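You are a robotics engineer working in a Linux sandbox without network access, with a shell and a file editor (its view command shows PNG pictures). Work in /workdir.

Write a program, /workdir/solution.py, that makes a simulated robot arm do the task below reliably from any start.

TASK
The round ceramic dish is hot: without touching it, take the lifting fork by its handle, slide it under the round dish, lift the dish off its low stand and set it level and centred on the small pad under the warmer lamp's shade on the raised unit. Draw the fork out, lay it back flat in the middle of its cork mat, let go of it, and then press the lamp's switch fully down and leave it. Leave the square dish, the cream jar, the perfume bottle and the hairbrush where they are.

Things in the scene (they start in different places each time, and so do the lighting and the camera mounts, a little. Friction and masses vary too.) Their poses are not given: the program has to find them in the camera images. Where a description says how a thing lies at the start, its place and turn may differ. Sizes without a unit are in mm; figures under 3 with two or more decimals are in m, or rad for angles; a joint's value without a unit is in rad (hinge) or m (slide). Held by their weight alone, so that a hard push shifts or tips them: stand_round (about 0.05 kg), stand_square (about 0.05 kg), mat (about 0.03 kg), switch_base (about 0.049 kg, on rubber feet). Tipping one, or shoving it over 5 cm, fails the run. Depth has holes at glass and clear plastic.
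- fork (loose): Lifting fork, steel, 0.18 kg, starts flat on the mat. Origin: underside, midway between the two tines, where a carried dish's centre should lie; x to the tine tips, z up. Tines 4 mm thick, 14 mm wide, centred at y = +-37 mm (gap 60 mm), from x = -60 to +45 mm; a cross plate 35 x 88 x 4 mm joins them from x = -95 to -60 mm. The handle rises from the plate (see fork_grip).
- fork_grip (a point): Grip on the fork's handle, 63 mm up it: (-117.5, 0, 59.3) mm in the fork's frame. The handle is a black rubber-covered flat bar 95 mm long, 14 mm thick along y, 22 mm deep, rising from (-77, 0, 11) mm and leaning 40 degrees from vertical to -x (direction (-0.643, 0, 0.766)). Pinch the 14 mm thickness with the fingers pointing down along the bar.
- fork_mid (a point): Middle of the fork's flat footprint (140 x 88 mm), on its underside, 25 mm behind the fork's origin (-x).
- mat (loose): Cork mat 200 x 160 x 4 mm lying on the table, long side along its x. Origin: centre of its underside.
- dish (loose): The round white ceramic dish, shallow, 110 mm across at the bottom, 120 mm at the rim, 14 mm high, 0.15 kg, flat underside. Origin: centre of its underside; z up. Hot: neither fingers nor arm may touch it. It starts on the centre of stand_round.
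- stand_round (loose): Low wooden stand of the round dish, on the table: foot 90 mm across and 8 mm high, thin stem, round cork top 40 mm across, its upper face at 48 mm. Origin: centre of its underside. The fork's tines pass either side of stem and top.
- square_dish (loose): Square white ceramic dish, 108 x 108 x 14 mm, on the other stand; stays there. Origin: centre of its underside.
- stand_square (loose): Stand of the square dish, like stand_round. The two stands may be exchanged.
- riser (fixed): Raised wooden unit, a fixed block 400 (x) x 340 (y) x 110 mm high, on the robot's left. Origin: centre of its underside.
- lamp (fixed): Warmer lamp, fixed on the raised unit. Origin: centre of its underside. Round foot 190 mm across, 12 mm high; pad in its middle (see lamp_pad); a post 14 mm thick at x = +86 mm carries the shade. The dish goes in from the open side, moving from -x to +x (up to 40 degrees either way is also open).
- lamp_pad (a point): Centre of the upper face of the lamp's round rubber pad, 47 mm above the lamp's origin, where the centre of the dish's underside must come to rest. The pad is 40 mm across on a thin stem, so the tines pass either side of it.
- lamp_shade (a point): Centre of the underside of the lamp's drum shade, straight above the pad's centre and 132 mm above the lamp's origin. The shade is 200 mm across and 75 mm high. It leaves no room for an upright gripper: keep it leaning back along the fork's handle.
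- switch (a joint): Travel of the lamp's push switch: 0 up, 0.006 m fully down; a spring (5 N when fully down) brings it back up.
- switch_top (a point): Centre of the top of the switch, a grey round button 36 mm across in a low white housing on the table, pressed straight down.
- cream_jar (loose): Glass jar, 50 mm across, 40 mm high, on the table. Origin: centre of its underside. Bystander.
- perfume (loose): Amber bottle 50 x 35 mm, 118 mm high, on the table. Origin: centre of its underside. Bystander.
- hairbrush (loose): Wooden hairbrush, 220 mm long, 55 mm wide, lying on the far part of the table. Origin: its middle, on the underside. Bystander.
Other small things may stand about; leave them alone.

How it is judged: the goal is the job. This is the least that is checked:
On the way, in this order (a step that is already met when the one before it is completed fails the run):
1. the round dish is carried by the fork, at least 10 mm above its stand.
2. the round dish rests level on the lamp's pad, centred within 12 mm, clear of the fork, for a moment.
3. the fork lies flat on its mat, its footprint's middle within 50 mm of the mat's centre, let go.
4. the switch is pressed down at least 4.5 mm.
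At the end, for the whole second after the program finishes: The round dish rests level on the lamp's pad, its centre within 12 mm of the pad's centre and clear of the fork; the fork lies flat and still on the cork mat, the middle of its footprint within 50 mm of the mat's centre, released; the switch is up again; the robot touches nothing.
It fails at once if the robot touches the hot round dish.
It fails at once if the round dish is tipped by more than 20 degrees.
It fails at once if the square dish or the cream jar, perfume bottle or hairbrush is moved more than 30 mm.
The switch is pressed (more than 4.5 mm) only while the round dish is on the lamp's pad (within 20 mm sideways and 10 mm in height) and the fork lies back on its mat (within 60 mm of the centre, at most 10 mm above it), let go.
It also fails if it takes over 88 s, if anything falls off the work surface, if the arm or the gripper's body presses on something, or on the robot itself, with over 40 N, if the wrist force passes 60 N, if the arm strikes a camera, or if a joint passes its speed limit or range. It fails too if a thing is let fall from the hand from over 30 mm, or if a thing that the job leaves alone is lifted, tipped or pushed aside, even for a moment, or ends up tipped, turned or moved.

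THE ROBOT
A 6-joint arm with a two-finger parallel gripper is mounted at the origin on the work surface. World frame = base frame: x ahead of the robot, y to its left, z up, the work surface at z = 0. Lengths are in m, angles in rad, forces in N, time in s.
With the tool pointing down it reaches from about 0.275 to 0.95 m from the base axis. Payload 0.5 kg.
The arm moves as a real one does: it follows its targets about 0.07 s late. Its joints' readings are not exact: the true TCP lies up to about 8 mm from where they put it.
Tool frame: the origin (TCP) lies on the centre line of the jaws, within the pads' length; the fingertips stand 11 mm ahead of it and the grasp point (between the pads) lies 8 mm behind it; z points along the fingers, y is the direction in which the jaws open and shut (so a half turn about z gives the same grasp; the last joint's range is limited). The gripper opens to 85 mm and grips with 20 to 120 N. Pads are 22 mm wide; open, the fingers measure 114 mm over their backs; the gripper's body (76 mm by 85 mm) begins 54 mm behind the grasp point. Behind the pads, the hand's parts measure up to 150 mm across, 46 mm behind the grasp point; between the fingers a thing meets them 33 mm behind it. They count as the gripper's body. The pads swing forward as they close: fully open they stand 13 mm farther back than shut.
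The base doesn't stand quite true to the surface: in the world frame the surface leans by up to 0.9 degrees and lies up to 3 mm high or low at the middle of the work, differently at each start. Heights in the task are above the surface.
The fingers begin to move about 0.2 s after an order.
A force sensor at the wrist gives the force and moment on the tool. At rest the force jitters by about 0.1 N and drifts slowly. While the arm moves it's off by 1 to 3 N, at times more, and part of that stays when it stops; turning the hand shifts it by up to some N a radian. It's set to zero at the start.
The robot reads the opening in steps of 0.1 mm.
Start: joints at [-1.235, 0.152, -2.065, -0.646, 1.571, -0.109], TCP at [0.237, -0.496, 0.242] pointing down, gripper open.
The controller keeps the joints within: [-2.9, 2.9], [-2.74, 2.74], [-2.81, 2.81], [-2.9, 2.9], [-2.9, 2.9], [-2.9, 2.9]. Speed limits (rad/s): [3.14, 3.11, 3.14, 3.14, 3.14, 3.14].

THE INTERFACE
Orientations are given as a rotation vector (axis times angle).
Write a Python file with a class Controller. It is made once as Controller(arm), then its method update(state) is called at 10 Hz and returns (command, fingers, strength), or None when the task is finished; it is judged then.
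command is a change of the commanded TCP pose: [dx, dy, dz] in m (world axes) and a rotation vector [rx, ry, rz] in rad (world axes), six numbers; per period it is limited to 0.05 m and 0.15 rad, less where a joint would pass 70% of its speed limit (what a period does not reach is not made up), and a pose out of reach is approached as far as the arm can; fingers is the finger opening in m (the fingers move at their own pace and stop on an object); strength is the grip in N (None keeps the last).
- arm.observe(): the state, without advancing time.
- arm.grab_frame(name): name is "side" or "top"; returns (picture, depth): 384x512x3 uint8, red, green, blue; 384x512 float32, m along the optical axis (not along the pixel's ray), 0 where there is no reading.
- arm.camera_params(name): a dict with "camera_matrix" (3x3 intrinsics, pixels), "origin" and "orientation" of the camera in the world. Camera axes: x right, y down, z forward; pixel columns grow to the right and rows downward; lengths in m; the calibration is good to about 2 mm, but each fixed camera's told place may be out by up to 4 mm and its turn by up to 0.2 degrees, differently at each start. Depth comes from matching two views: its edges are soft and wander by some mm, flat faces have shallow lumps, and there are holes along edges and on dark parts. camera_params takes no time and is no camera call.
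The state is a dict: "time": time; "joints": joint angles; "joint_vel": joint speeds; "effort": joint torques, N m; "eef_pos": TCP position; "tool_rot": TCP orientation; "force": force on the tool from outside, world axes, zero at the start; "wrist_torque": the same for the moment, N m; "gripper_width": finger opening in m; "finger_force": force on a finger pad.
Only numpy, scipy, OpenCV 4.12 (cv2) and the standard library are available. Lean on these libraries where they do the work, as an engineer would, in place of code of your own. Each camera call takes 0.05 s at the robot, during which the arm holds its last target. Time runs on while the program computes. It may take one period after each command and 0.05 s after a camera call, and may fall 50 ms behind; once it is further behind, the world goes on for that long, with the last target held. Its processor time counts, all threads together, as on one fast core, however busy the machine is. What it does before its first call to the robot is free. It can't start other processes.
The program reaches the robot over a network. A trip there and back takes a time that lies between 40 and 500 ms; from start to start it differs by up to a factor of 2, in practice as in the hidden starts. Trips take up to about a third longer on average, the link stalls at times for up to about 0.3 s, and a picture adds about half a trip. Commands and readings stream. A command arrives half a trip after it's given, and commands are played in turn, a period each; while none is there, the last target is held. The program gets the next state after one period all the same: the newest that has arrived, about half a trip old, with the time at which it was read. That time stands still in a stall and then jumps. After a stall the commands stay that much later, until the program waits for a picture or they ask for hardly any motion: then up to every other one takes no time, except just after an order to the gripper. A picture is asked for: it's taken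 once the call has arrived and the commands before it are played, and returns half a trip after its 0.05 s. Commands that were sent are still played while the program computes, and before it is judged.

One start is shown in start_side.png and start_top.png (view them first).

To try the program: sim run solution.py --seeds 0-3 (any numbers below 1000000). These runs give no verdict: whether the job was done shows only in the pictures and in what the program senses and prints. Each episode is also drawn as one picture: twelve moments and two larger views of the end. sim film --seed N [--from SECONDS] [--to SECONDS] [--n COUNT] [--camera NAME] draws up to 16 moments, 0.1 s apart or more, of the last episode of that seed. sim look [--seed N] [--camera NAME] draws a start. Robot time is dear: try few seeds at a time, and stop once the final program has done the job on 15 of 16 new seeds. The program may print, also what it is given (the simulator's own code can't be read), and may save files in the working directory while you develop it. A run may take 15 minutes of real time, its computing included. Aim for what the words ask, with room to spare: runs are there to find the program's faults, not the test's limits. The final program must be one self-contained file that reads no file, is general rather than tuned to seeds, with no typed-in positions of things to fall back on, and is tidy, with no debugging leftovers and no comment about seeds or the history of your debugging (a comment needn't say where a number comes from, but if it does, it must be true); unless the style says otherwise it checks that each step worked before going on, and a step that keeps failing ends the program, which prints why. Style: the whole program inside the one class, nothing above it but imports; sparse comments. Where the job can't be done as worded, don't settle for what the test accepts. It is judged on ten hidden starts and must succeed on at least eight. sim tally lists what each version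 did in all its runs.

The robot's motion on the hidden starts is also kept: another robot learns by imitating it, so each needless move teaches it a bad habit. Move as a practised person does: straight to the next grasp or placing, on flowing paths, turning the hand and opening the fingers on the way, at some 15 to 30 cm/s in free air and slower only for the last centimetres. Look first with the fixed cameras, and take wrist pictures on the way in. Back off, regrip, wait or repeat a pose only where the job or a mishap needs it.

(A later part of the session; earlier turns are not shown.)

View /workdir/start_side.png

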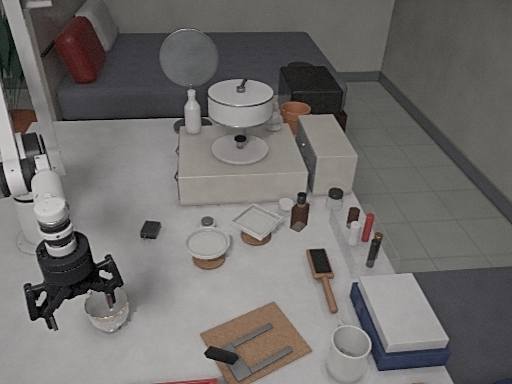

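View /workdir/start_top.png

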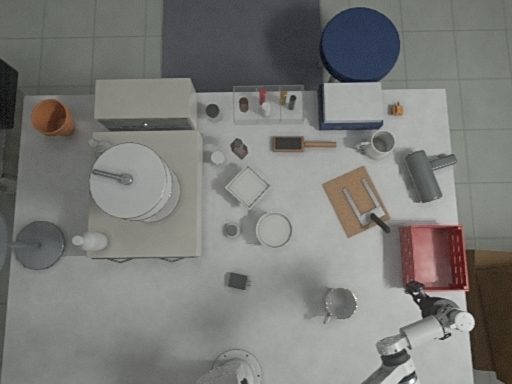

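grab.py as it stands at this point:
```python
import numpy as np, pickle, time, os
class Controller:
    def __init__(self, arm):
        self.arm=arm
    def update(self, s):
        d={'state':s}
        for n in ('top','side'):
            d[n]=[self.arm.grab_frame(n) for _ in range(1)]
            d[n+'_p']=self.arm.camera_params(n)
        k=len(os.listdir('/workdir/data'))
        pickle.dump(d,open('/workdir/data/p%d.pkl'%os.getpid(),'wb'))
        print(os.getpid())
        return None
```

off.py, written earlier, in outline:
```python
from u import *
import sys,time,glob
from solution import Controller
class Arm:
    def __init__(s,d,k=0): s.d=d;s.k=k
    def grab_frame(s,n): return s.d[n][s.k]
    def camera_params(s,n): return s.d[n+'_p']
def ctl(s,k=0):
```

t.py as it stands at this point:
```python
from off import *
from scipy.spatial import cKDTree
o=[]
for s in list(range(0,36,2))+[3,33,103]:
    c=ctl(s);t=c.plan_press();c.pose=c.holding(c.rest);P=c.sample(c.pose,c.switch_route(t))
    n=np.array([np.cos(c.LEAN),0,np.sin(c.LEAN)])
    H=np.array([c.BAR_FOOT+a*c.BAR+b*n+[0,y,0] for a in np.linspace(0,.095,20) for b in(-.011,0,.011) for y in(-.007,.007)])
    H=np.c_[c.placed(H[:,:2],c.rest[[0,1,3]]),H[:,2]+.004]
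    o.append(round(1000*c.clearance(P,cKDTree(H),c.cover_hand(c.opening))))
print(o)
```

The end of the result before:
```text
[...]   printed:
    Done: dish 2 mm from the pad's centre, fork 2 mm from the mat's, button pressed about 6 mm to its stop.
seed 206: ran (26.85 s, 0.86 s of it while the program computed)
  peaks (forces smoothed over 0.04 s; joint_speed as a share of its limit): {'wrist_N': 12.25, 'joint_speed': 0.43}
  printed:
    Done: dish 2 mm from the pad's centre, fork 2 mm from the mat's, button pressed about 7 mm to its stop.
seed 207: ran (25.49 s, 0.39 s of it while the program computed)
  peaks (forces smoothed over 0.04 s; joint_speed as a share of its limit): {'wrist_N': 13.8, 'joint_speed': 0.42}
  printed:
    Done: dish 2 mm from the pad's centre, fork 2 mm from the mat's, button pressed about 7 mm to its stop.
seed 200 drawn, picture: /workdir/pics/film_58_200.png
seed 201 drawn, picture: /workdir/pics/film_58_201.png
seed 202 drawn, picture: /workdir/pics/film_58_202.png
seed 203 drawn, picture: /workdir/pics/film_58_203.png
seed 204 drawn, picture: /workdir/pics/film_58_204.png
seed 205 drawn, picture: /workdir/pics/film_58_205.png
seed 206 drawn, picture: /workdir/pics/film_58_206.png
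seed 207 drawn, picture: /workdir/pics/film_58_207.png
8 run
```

```bash
cd /workdir; sim run solution.py --seeds 208-215 | grep -v -e drawn -e printed; sim tally | tail -3; python3 - <<'E'
import cv2,glob,numpy as np
for k,r in enumerate((range(200,208),range(208,216))):
    ims=[cv2.imread(glob.glob(f'pics/film_*_{s}.png')[0])[675:] for s in r]
    ims=[np.hstack([i[90:350,50:560],i[50:450,720:1120][::1][:400][np.linspace(0,399,400).astype(int)]][0:1]) for i in ims] and [np.hstack([i[30:430,40:560],i[50:450,700:1150]]) for i in ims]
    cv2.imwrite(f'end{k}.png',np.vstack([np.hstack(ims[i:i+2]) for i in range(0,8,2)]))
E
```

View /workdir/end0.png

View /workdir/end1.png

```text
seed 208: ran (26.68 s, 0.49 s of it while the program computed)
  peaks (forces smoothed over 0.04 s; joint_speed as a share of its limit): {'wrist_N': 10.11, 'joint_speed': 0.38}
    Done: dish 6 mm from the pad's centre, fork 1 mm from the mat's, button pressed about 7 mm to its stop.
seed 209: ran (25.38 s, 0.51 s of it while the program computed)
  peaks (forces smoothed over 0.04 s; joint_speed as a share of its limit): {'wrist_N': 10.82, 'joint_speed': 0.41}
    Done: dish 3 mm from the pad's centre, fork 1 mm from the mat's, button pressed about 6 mm to its stop.
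seed 210: ran (2.13 s, 0.42 s of it while the program computed)
  peaks (forces smoothed over 0.04 s; joint_speed as a share of its limit): {'wrist_N': 0.02, 'joint_speed': 0.0}
    Stopped: there is no free way for the fork under the dish and into the lamp
seed 211: ran (27.66 s, 0.47 s of it while the program computed)
  peaks (forces smoothed over 0.04 s; joint_speed as a share of its limit): {'wrist_N': 14.01, 'joint_speed': 0.42}
    Done: dish 2 mm from the pad's centre, fork 2 mm from the mat's, button pressed about 7 mm to its stop.
seed 212: ran (23.85 s, 0.57 s of it while the program computed)
  peaks (forces smoothed over 0.04 s; joint_speed as a share of its limit): {'wrist_N': 9.57, 'joint_speed': 0.49}
    Done: dish 2 mm from the pad's centre, fork 1 mm from the mat's, button pressed about 8 mm to its stop.
seed 213: ran (25.66 s, 0.5 s of it while the program computed)
  peaks (forces smoothed over 0.04 s; joint_speed as a share of its limit): {'wrist_N': 11.67, 'joint_speed': 0.49}
    Done: dish 3 mm from the pad's centre, fork 2 mm from the mat's, button pressed about 7 mm to its stop.
seed 214: ran (24.87 s, 0.38 s of it while the program computed)
  peaks (forces smoothed over 0.04 s; joint_speed as a share of its limit): {'wrist_N': 16.88, 'joint_speed': 0.35}
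    Done: dish 2 mm from the pad's centre, fork 1 mm from the mat's, button pressed about 10 mm to its stop.
seed 215: ran (24.07 s, 0.38 s of it while the program computed)
  peaks (forces smoothed over 0.04 s; joint_speed as a share of its limit): {'wrist_N': 11.73, 'joint_speed': 0.5}
    Done: dish 3 mm from the pad's centre, fork 2 mm from the mat's, button pressed about 7 mm to its stop.
8 run
version 8, dev.py: 4 runs, on seeds 100-103; peak wrist force 16 N, highest fall 0 mm, largest shift of a thing to be left alone 0 mm
version 9, dev.py: 2 runs, on seeds 3,103; peak wrist force 16 N, highest fall 0 mm, largest shift of a thing to be left alone 0 mm
version 10, solution.py as it stands: 16 runs, on seeds 200-215; peak wrist force 17 N, highest fall 0 mm, largest shift of a thing to be left alone 0 mm
Traceback (most recent call last):
  File "<stdin>", line 3, in <module>
IndexError: list index out of range
```

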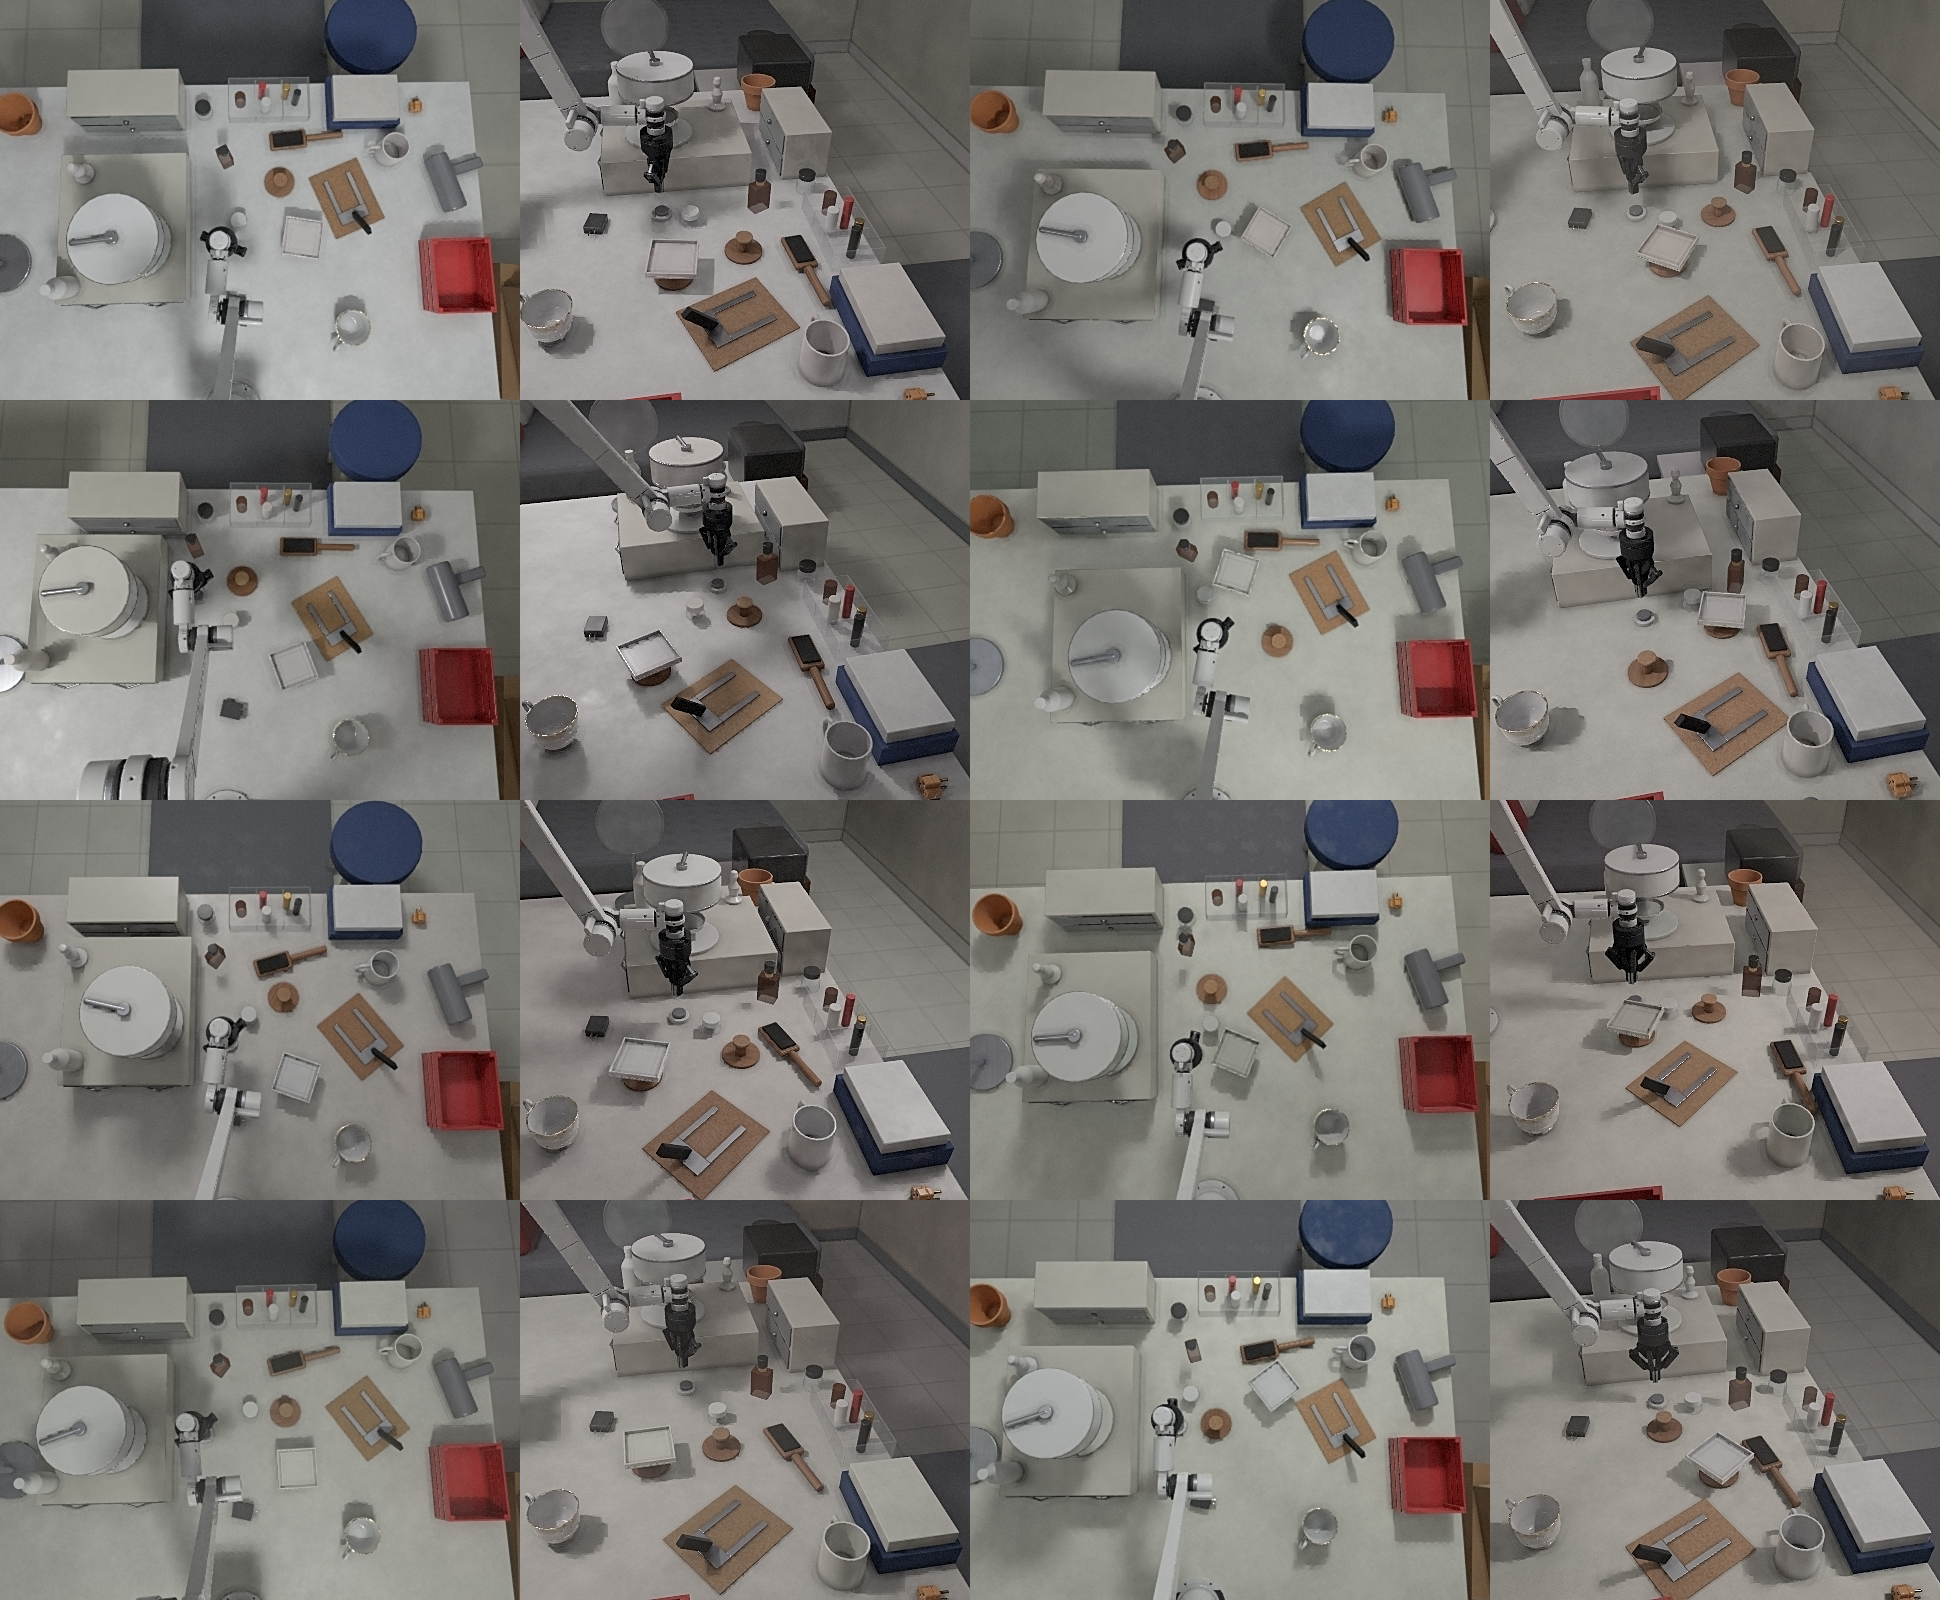

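```text
The path /workdir/end1.png does not exist. Please provide a valid path.
```

```bash
cd /workdir; sim run grab.py --seeds 210 > log; mv data/p$(grep -A1 printed log | tail -1 | tr -d ' ').pkl data/s210.pkl; cat > t.py <<'E'
from off import *
d=load(210);c=Controller(Arm(d));c.state=d['state']
aw=c.awkwardness
def w(P,o,sp):
    j,_,k=c.solve_arm(P);r=aw(P,o,sp)
    ok=np.isfinite(j).all()
    print('%4.0f spare %.2f base %.0f room %.0f cost %.1f'%(np.degrees(P[0,3]),np.min(c.JOINT_LIMITS-abs(j)),1000*np.hypot(k[:,0],k[:,1]).min(),1000*c.clearance(P,o,sp) if ok else -99,r));return r
c.awkwardness=w
try:c.survey()
except Exception as e:print(e)
print(c.pad,np.degrees(c.lamp_yaw),c.dish,c.fork)
cv2.imwrite('o.png',cv2.resize(np.hstack([d['top'][0][0],d['side'][0][0]])[...,::-1],None,fx=1.8,fy=1.8))
import glob
ims=[cv2.imread(glob.glob(f'pics/film_*_{s}.png')[0])[675:] for s in (208,209,211,212,213,214,215)]
ims=[np.hstack([i[30:430,40:560],i[50:450,700:1150]]) for i in ims];ims.append(ims[0]*0)
cv2.imwrite('end1.png',np.vstack([np.hstack(ims[i:i+2]) for i in range(0,8,2)]))
E
python3 t.py
```

View /workdir/o.png

View /workdir/end1.png

```text
  57 spare 0.25 base 234 room 27 cost 0.5
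  62 spare 0.34 base 269 room 27 cost 0.4
  67 spare 0.43 base 305 room 27 cost 0.4
  72 spare 0.51 base 337 room 27 cost 0.4
  77 spare 0.59 base 366 room 27 cost 0.4
  82 spare 0.63 base 391 room 27 cost 0.4
  87 spare 0.64 base 414 room 27 cost 0.4
  92 spare 0.65 base 437 room 27 cost 0.4
  97 spare 0.66 base 461 room 27 cost 0.4
 102 spare 0.59 base 484 room 27 cost 0.4
 107 spare 0.53 base 507 room 27 cost 0.4
 112 spare 0.48 base 529 room 27 cost 0.4
 117 spare 0.42 base 551 room 27 cost 0.4
 122 spare 0.37 base 572 room 27 cost 0.4
 127 spare 0.32 base 592 room 27 cost 0.4
-118 spare 0.43 base 575 room -36 cost inf
-113 spare 0.49 base 556 room -32 cost inf
-108 spare 0.55 base 536 room -34 cost inf
-103 spare 0.61 base 515 room -35 cost inf
 -98 spare 0.68 base 493 room -38 cost inf
 -93 spare 0.75 base 471 room -40 cost inf
 -88 spare 0.77 base 449 room -39 cost inf
 -83 spare 0.71 base 427 room -39 cost inf
 -78 spare 0.65 base 405 room -34 cost inf
 -73 spare 0.60 base 384 room -32 cost inf
 -68 spare 0.54 base 362 room -32 cost inf
 -63 spare 0.48 base 338 room -23 cost inf
 -58 spare 0.40 base 310 room -11 cost inf
 -53 spare 0.32 base 279 room -11 cost inf
 -48 spare 0.24 base 249 room -11 cost inf
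 -43 spare 0.17 base 221 room -10 cost inf
 -38 spare 0.11 base 195 room -11 cost inf
 -33 spare 0.05 base 171 room -11 cost inf
 -28 spare 0.00 base 150 room -4 cost inf
 -23 spare -0.04 base 132 room -2 cost inf
 -18 spare -0.19 base 117 room -4 cost inf
 -13 spare -0.32 base 105 room -2 cost inf
  -8 spare -0.38 base 98 room -5 cost inf
  -3 spare -0.37 base 95 room -4 cost inf
   2 spare -0.28 base 96 room -5 cost inf
   7 spare -0.13 base 103 room -4 cost inf
  12 spare -0.10 base 115 room -5 cost inf
  17 spare -0.06 base 132 room -3 cost inf
  22 spare -0.00 base 154 room 5 cost inf
  27 spare 0.07 base 180 room -1 cost inf
  32 spare 0.14 base 208 room -5 cost inf
  37 spare 0.22 base 239 room -4 cost inf
  42 spare 0.30 base 272 room -4 cost inf
  47 spare 0.39 base 304 room -4 cost inf
  52 spare 0.46 base 333 room -6 cost inf
  57 spare 0.53 base 358 room -4 cost inf
  62 spare 0.59 base 381 room -6 cost inf
  67 spare 0.65 base 404 room -6 cost inf
  72 spare 0.67 base 427 room -6 cost inf
  77 spare 0.63 base 450 room -5 cost inf
  82 spare 0.57 base 473 room -6 cost inf
  87 spare 0.51 base 496 room -6 cost inf
  92 spare 0.45 base 517 room -6 cost inf
  97 spare 0.40 base 538 room -6 cost inf
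 102 spare 0.35 base 559 room -6 cost inf
 107 spare 0.30 base 578 room -5 cost inf
 112 spare 0.25 base 596 room -6 cost inf
 117 spare 0.20 base 613 room -6 cost inf
 122 spare 0.15 base 628 room -6 cost inf
 127 spare 0.11 base 642 room -5 cost inf
 132 spare 0.06 base 655 room -6 cost inf
 137 spare 0.02 base 667 room -5 cost inf
 142 spare -0.02 base 677 room -5 cost inf
 147 spare -0.06 base 686 room -6 cost inf
 152 spare -0.10 base 693 room -4 cost inf
 157 spare -0.14 base 699 room -3 cost inf
 162 spare -0.18 base 704 room 1 cost inf
 167 spare -0.23 base 707 room 11 cost inf
 172 spare -0.22 base 708 room 15 cost inf
 177 spare -0.18 base 708 room 19 cost inf
 182 spare -0.14 base 706 room 5 cost inf
there is no free way for the fork under the dish and into the lamp
[0.575 0.189] 92.0 [ 0.575 -0.052] [ 0.524 -0.339  0.004  0.557]
```

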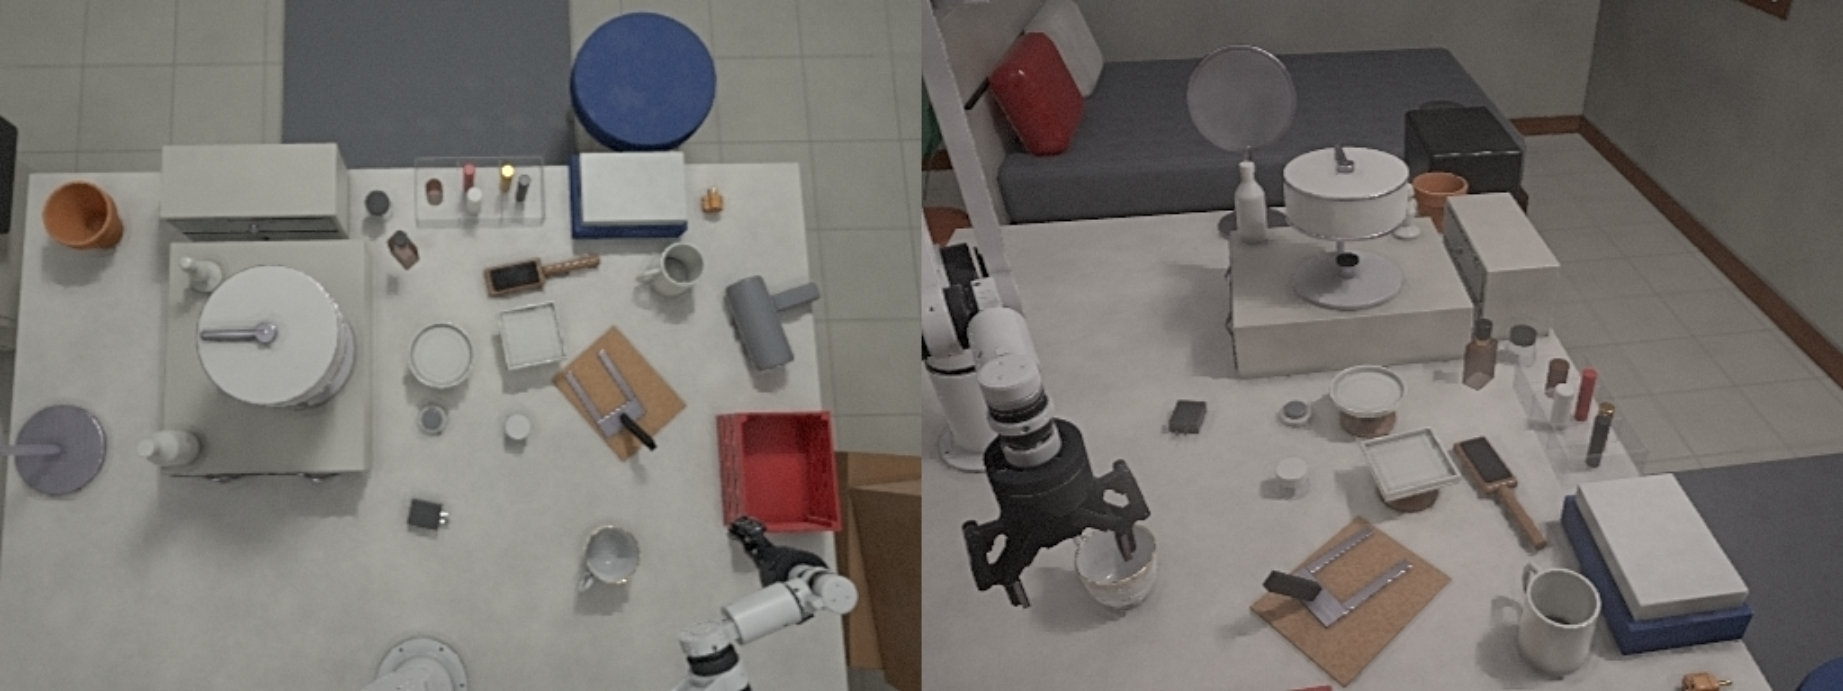

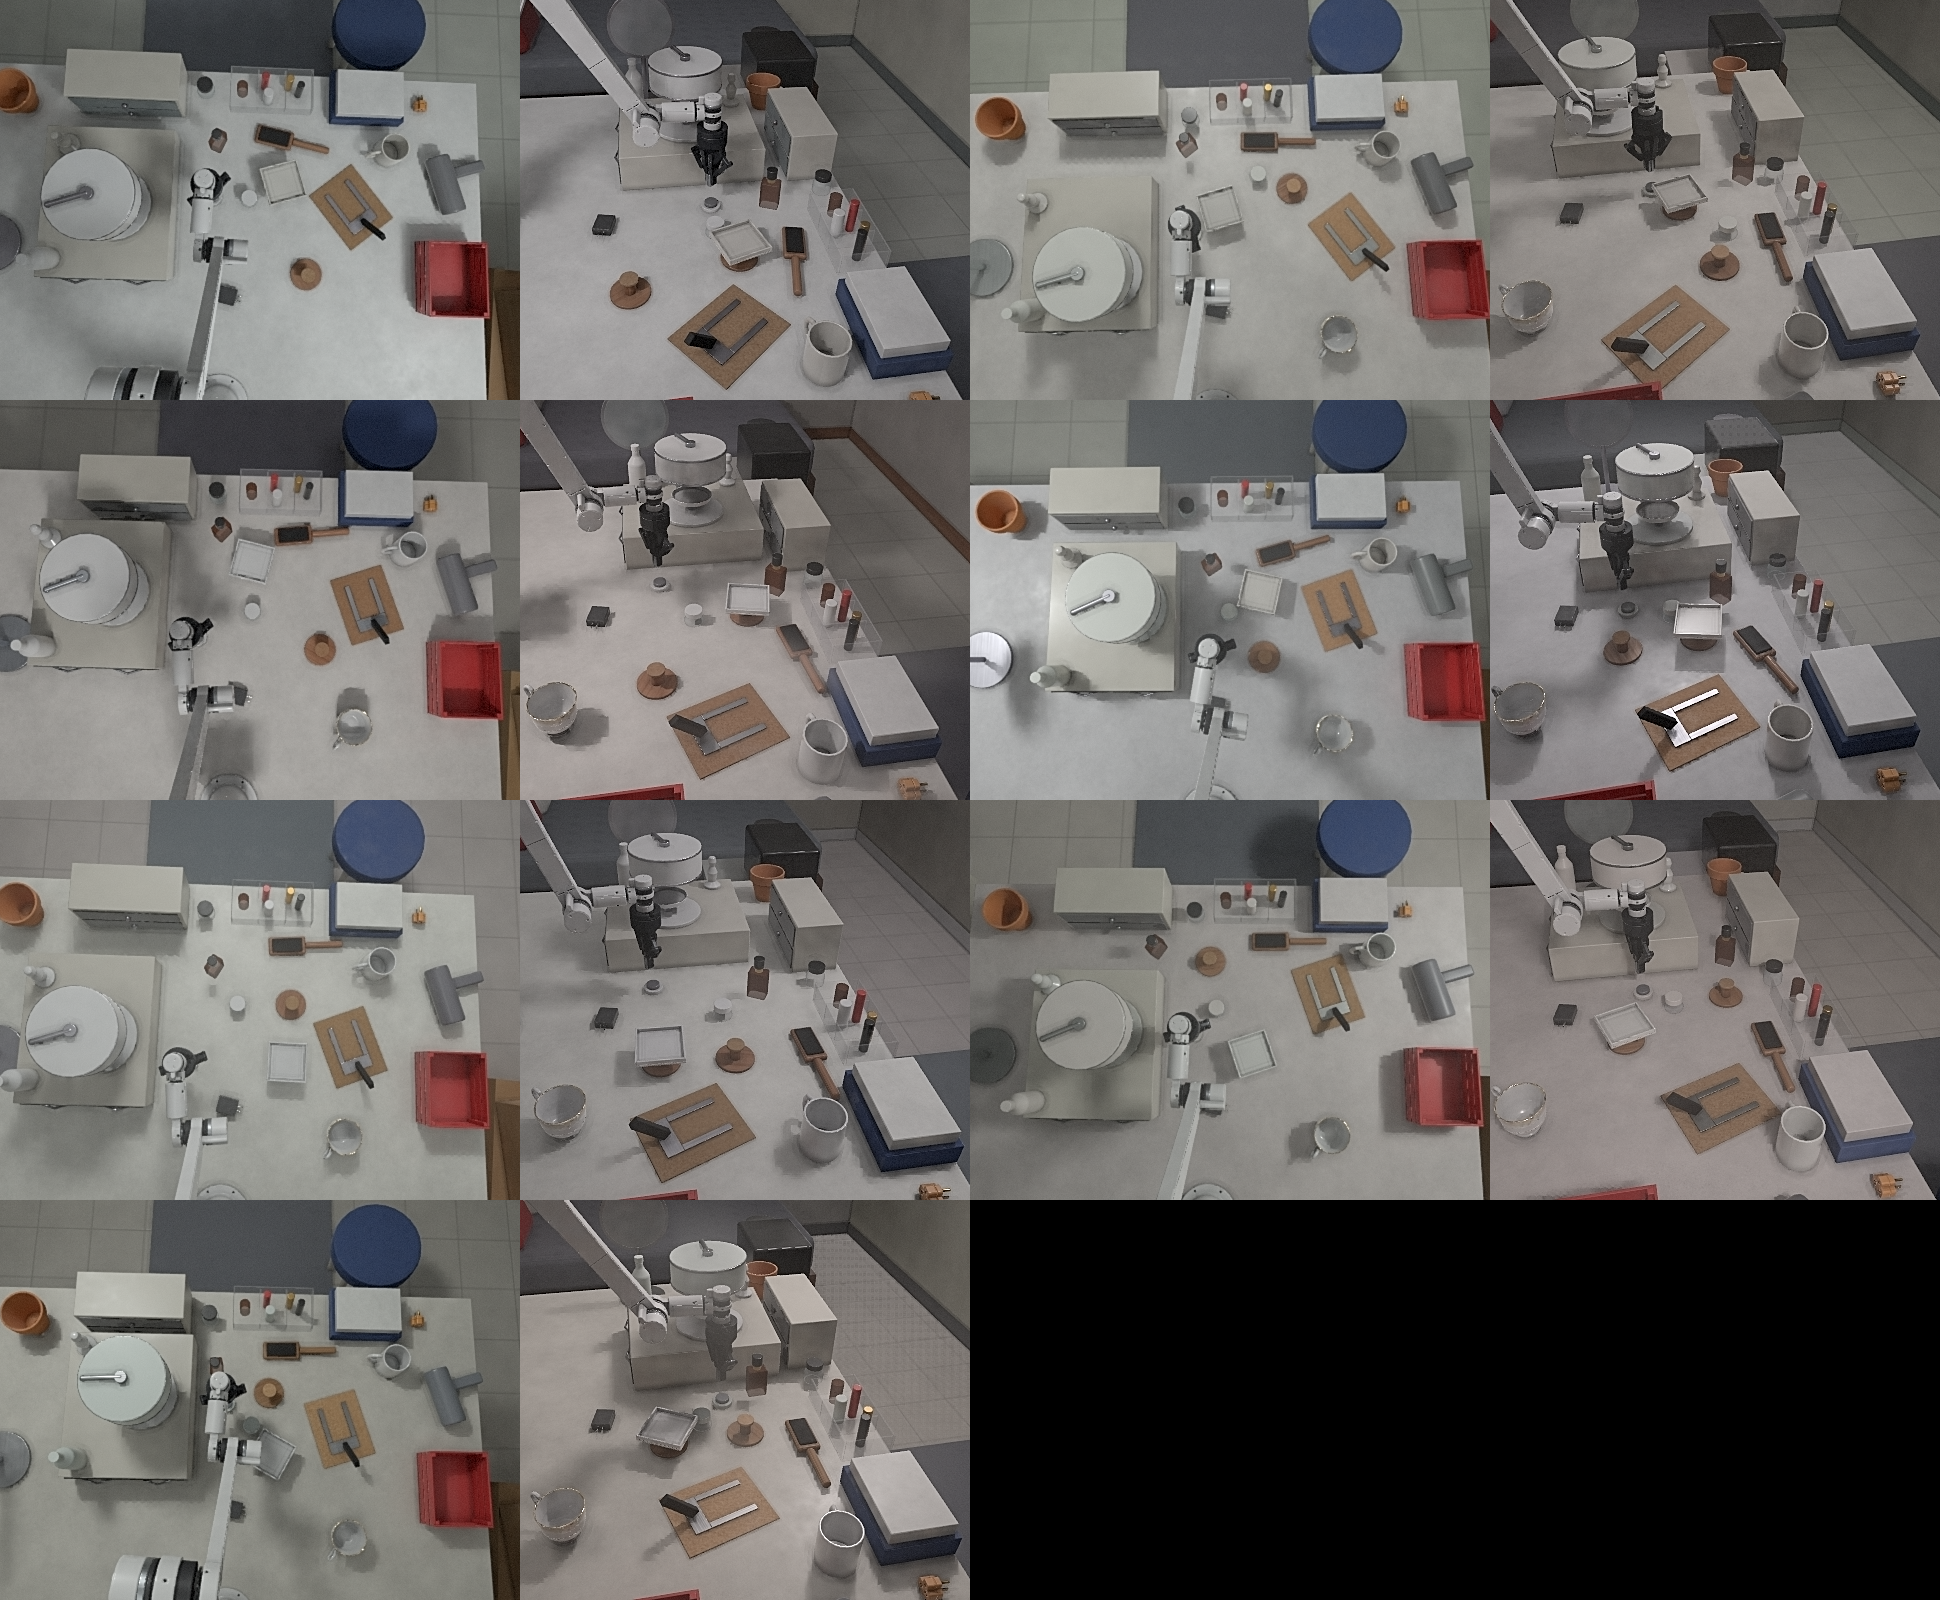

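```bash
cd /workdir; mkdir -p /tmp/scratch; for f in *; do case $f in solution.py|start_side.png|start_top.png|pics) ;; *) mv $f /tmp/scratch/;; esac; done; ls; sim tally | tail -1
```

```text
pics
solution.py
start_side.png
start_top.png
version 10, solution.py as it stands: 16 runs, on seeds 200-215; peak wrist force 17 N, highest fall 0 mm, largest shift of a thing to be left alone 0 mm
```

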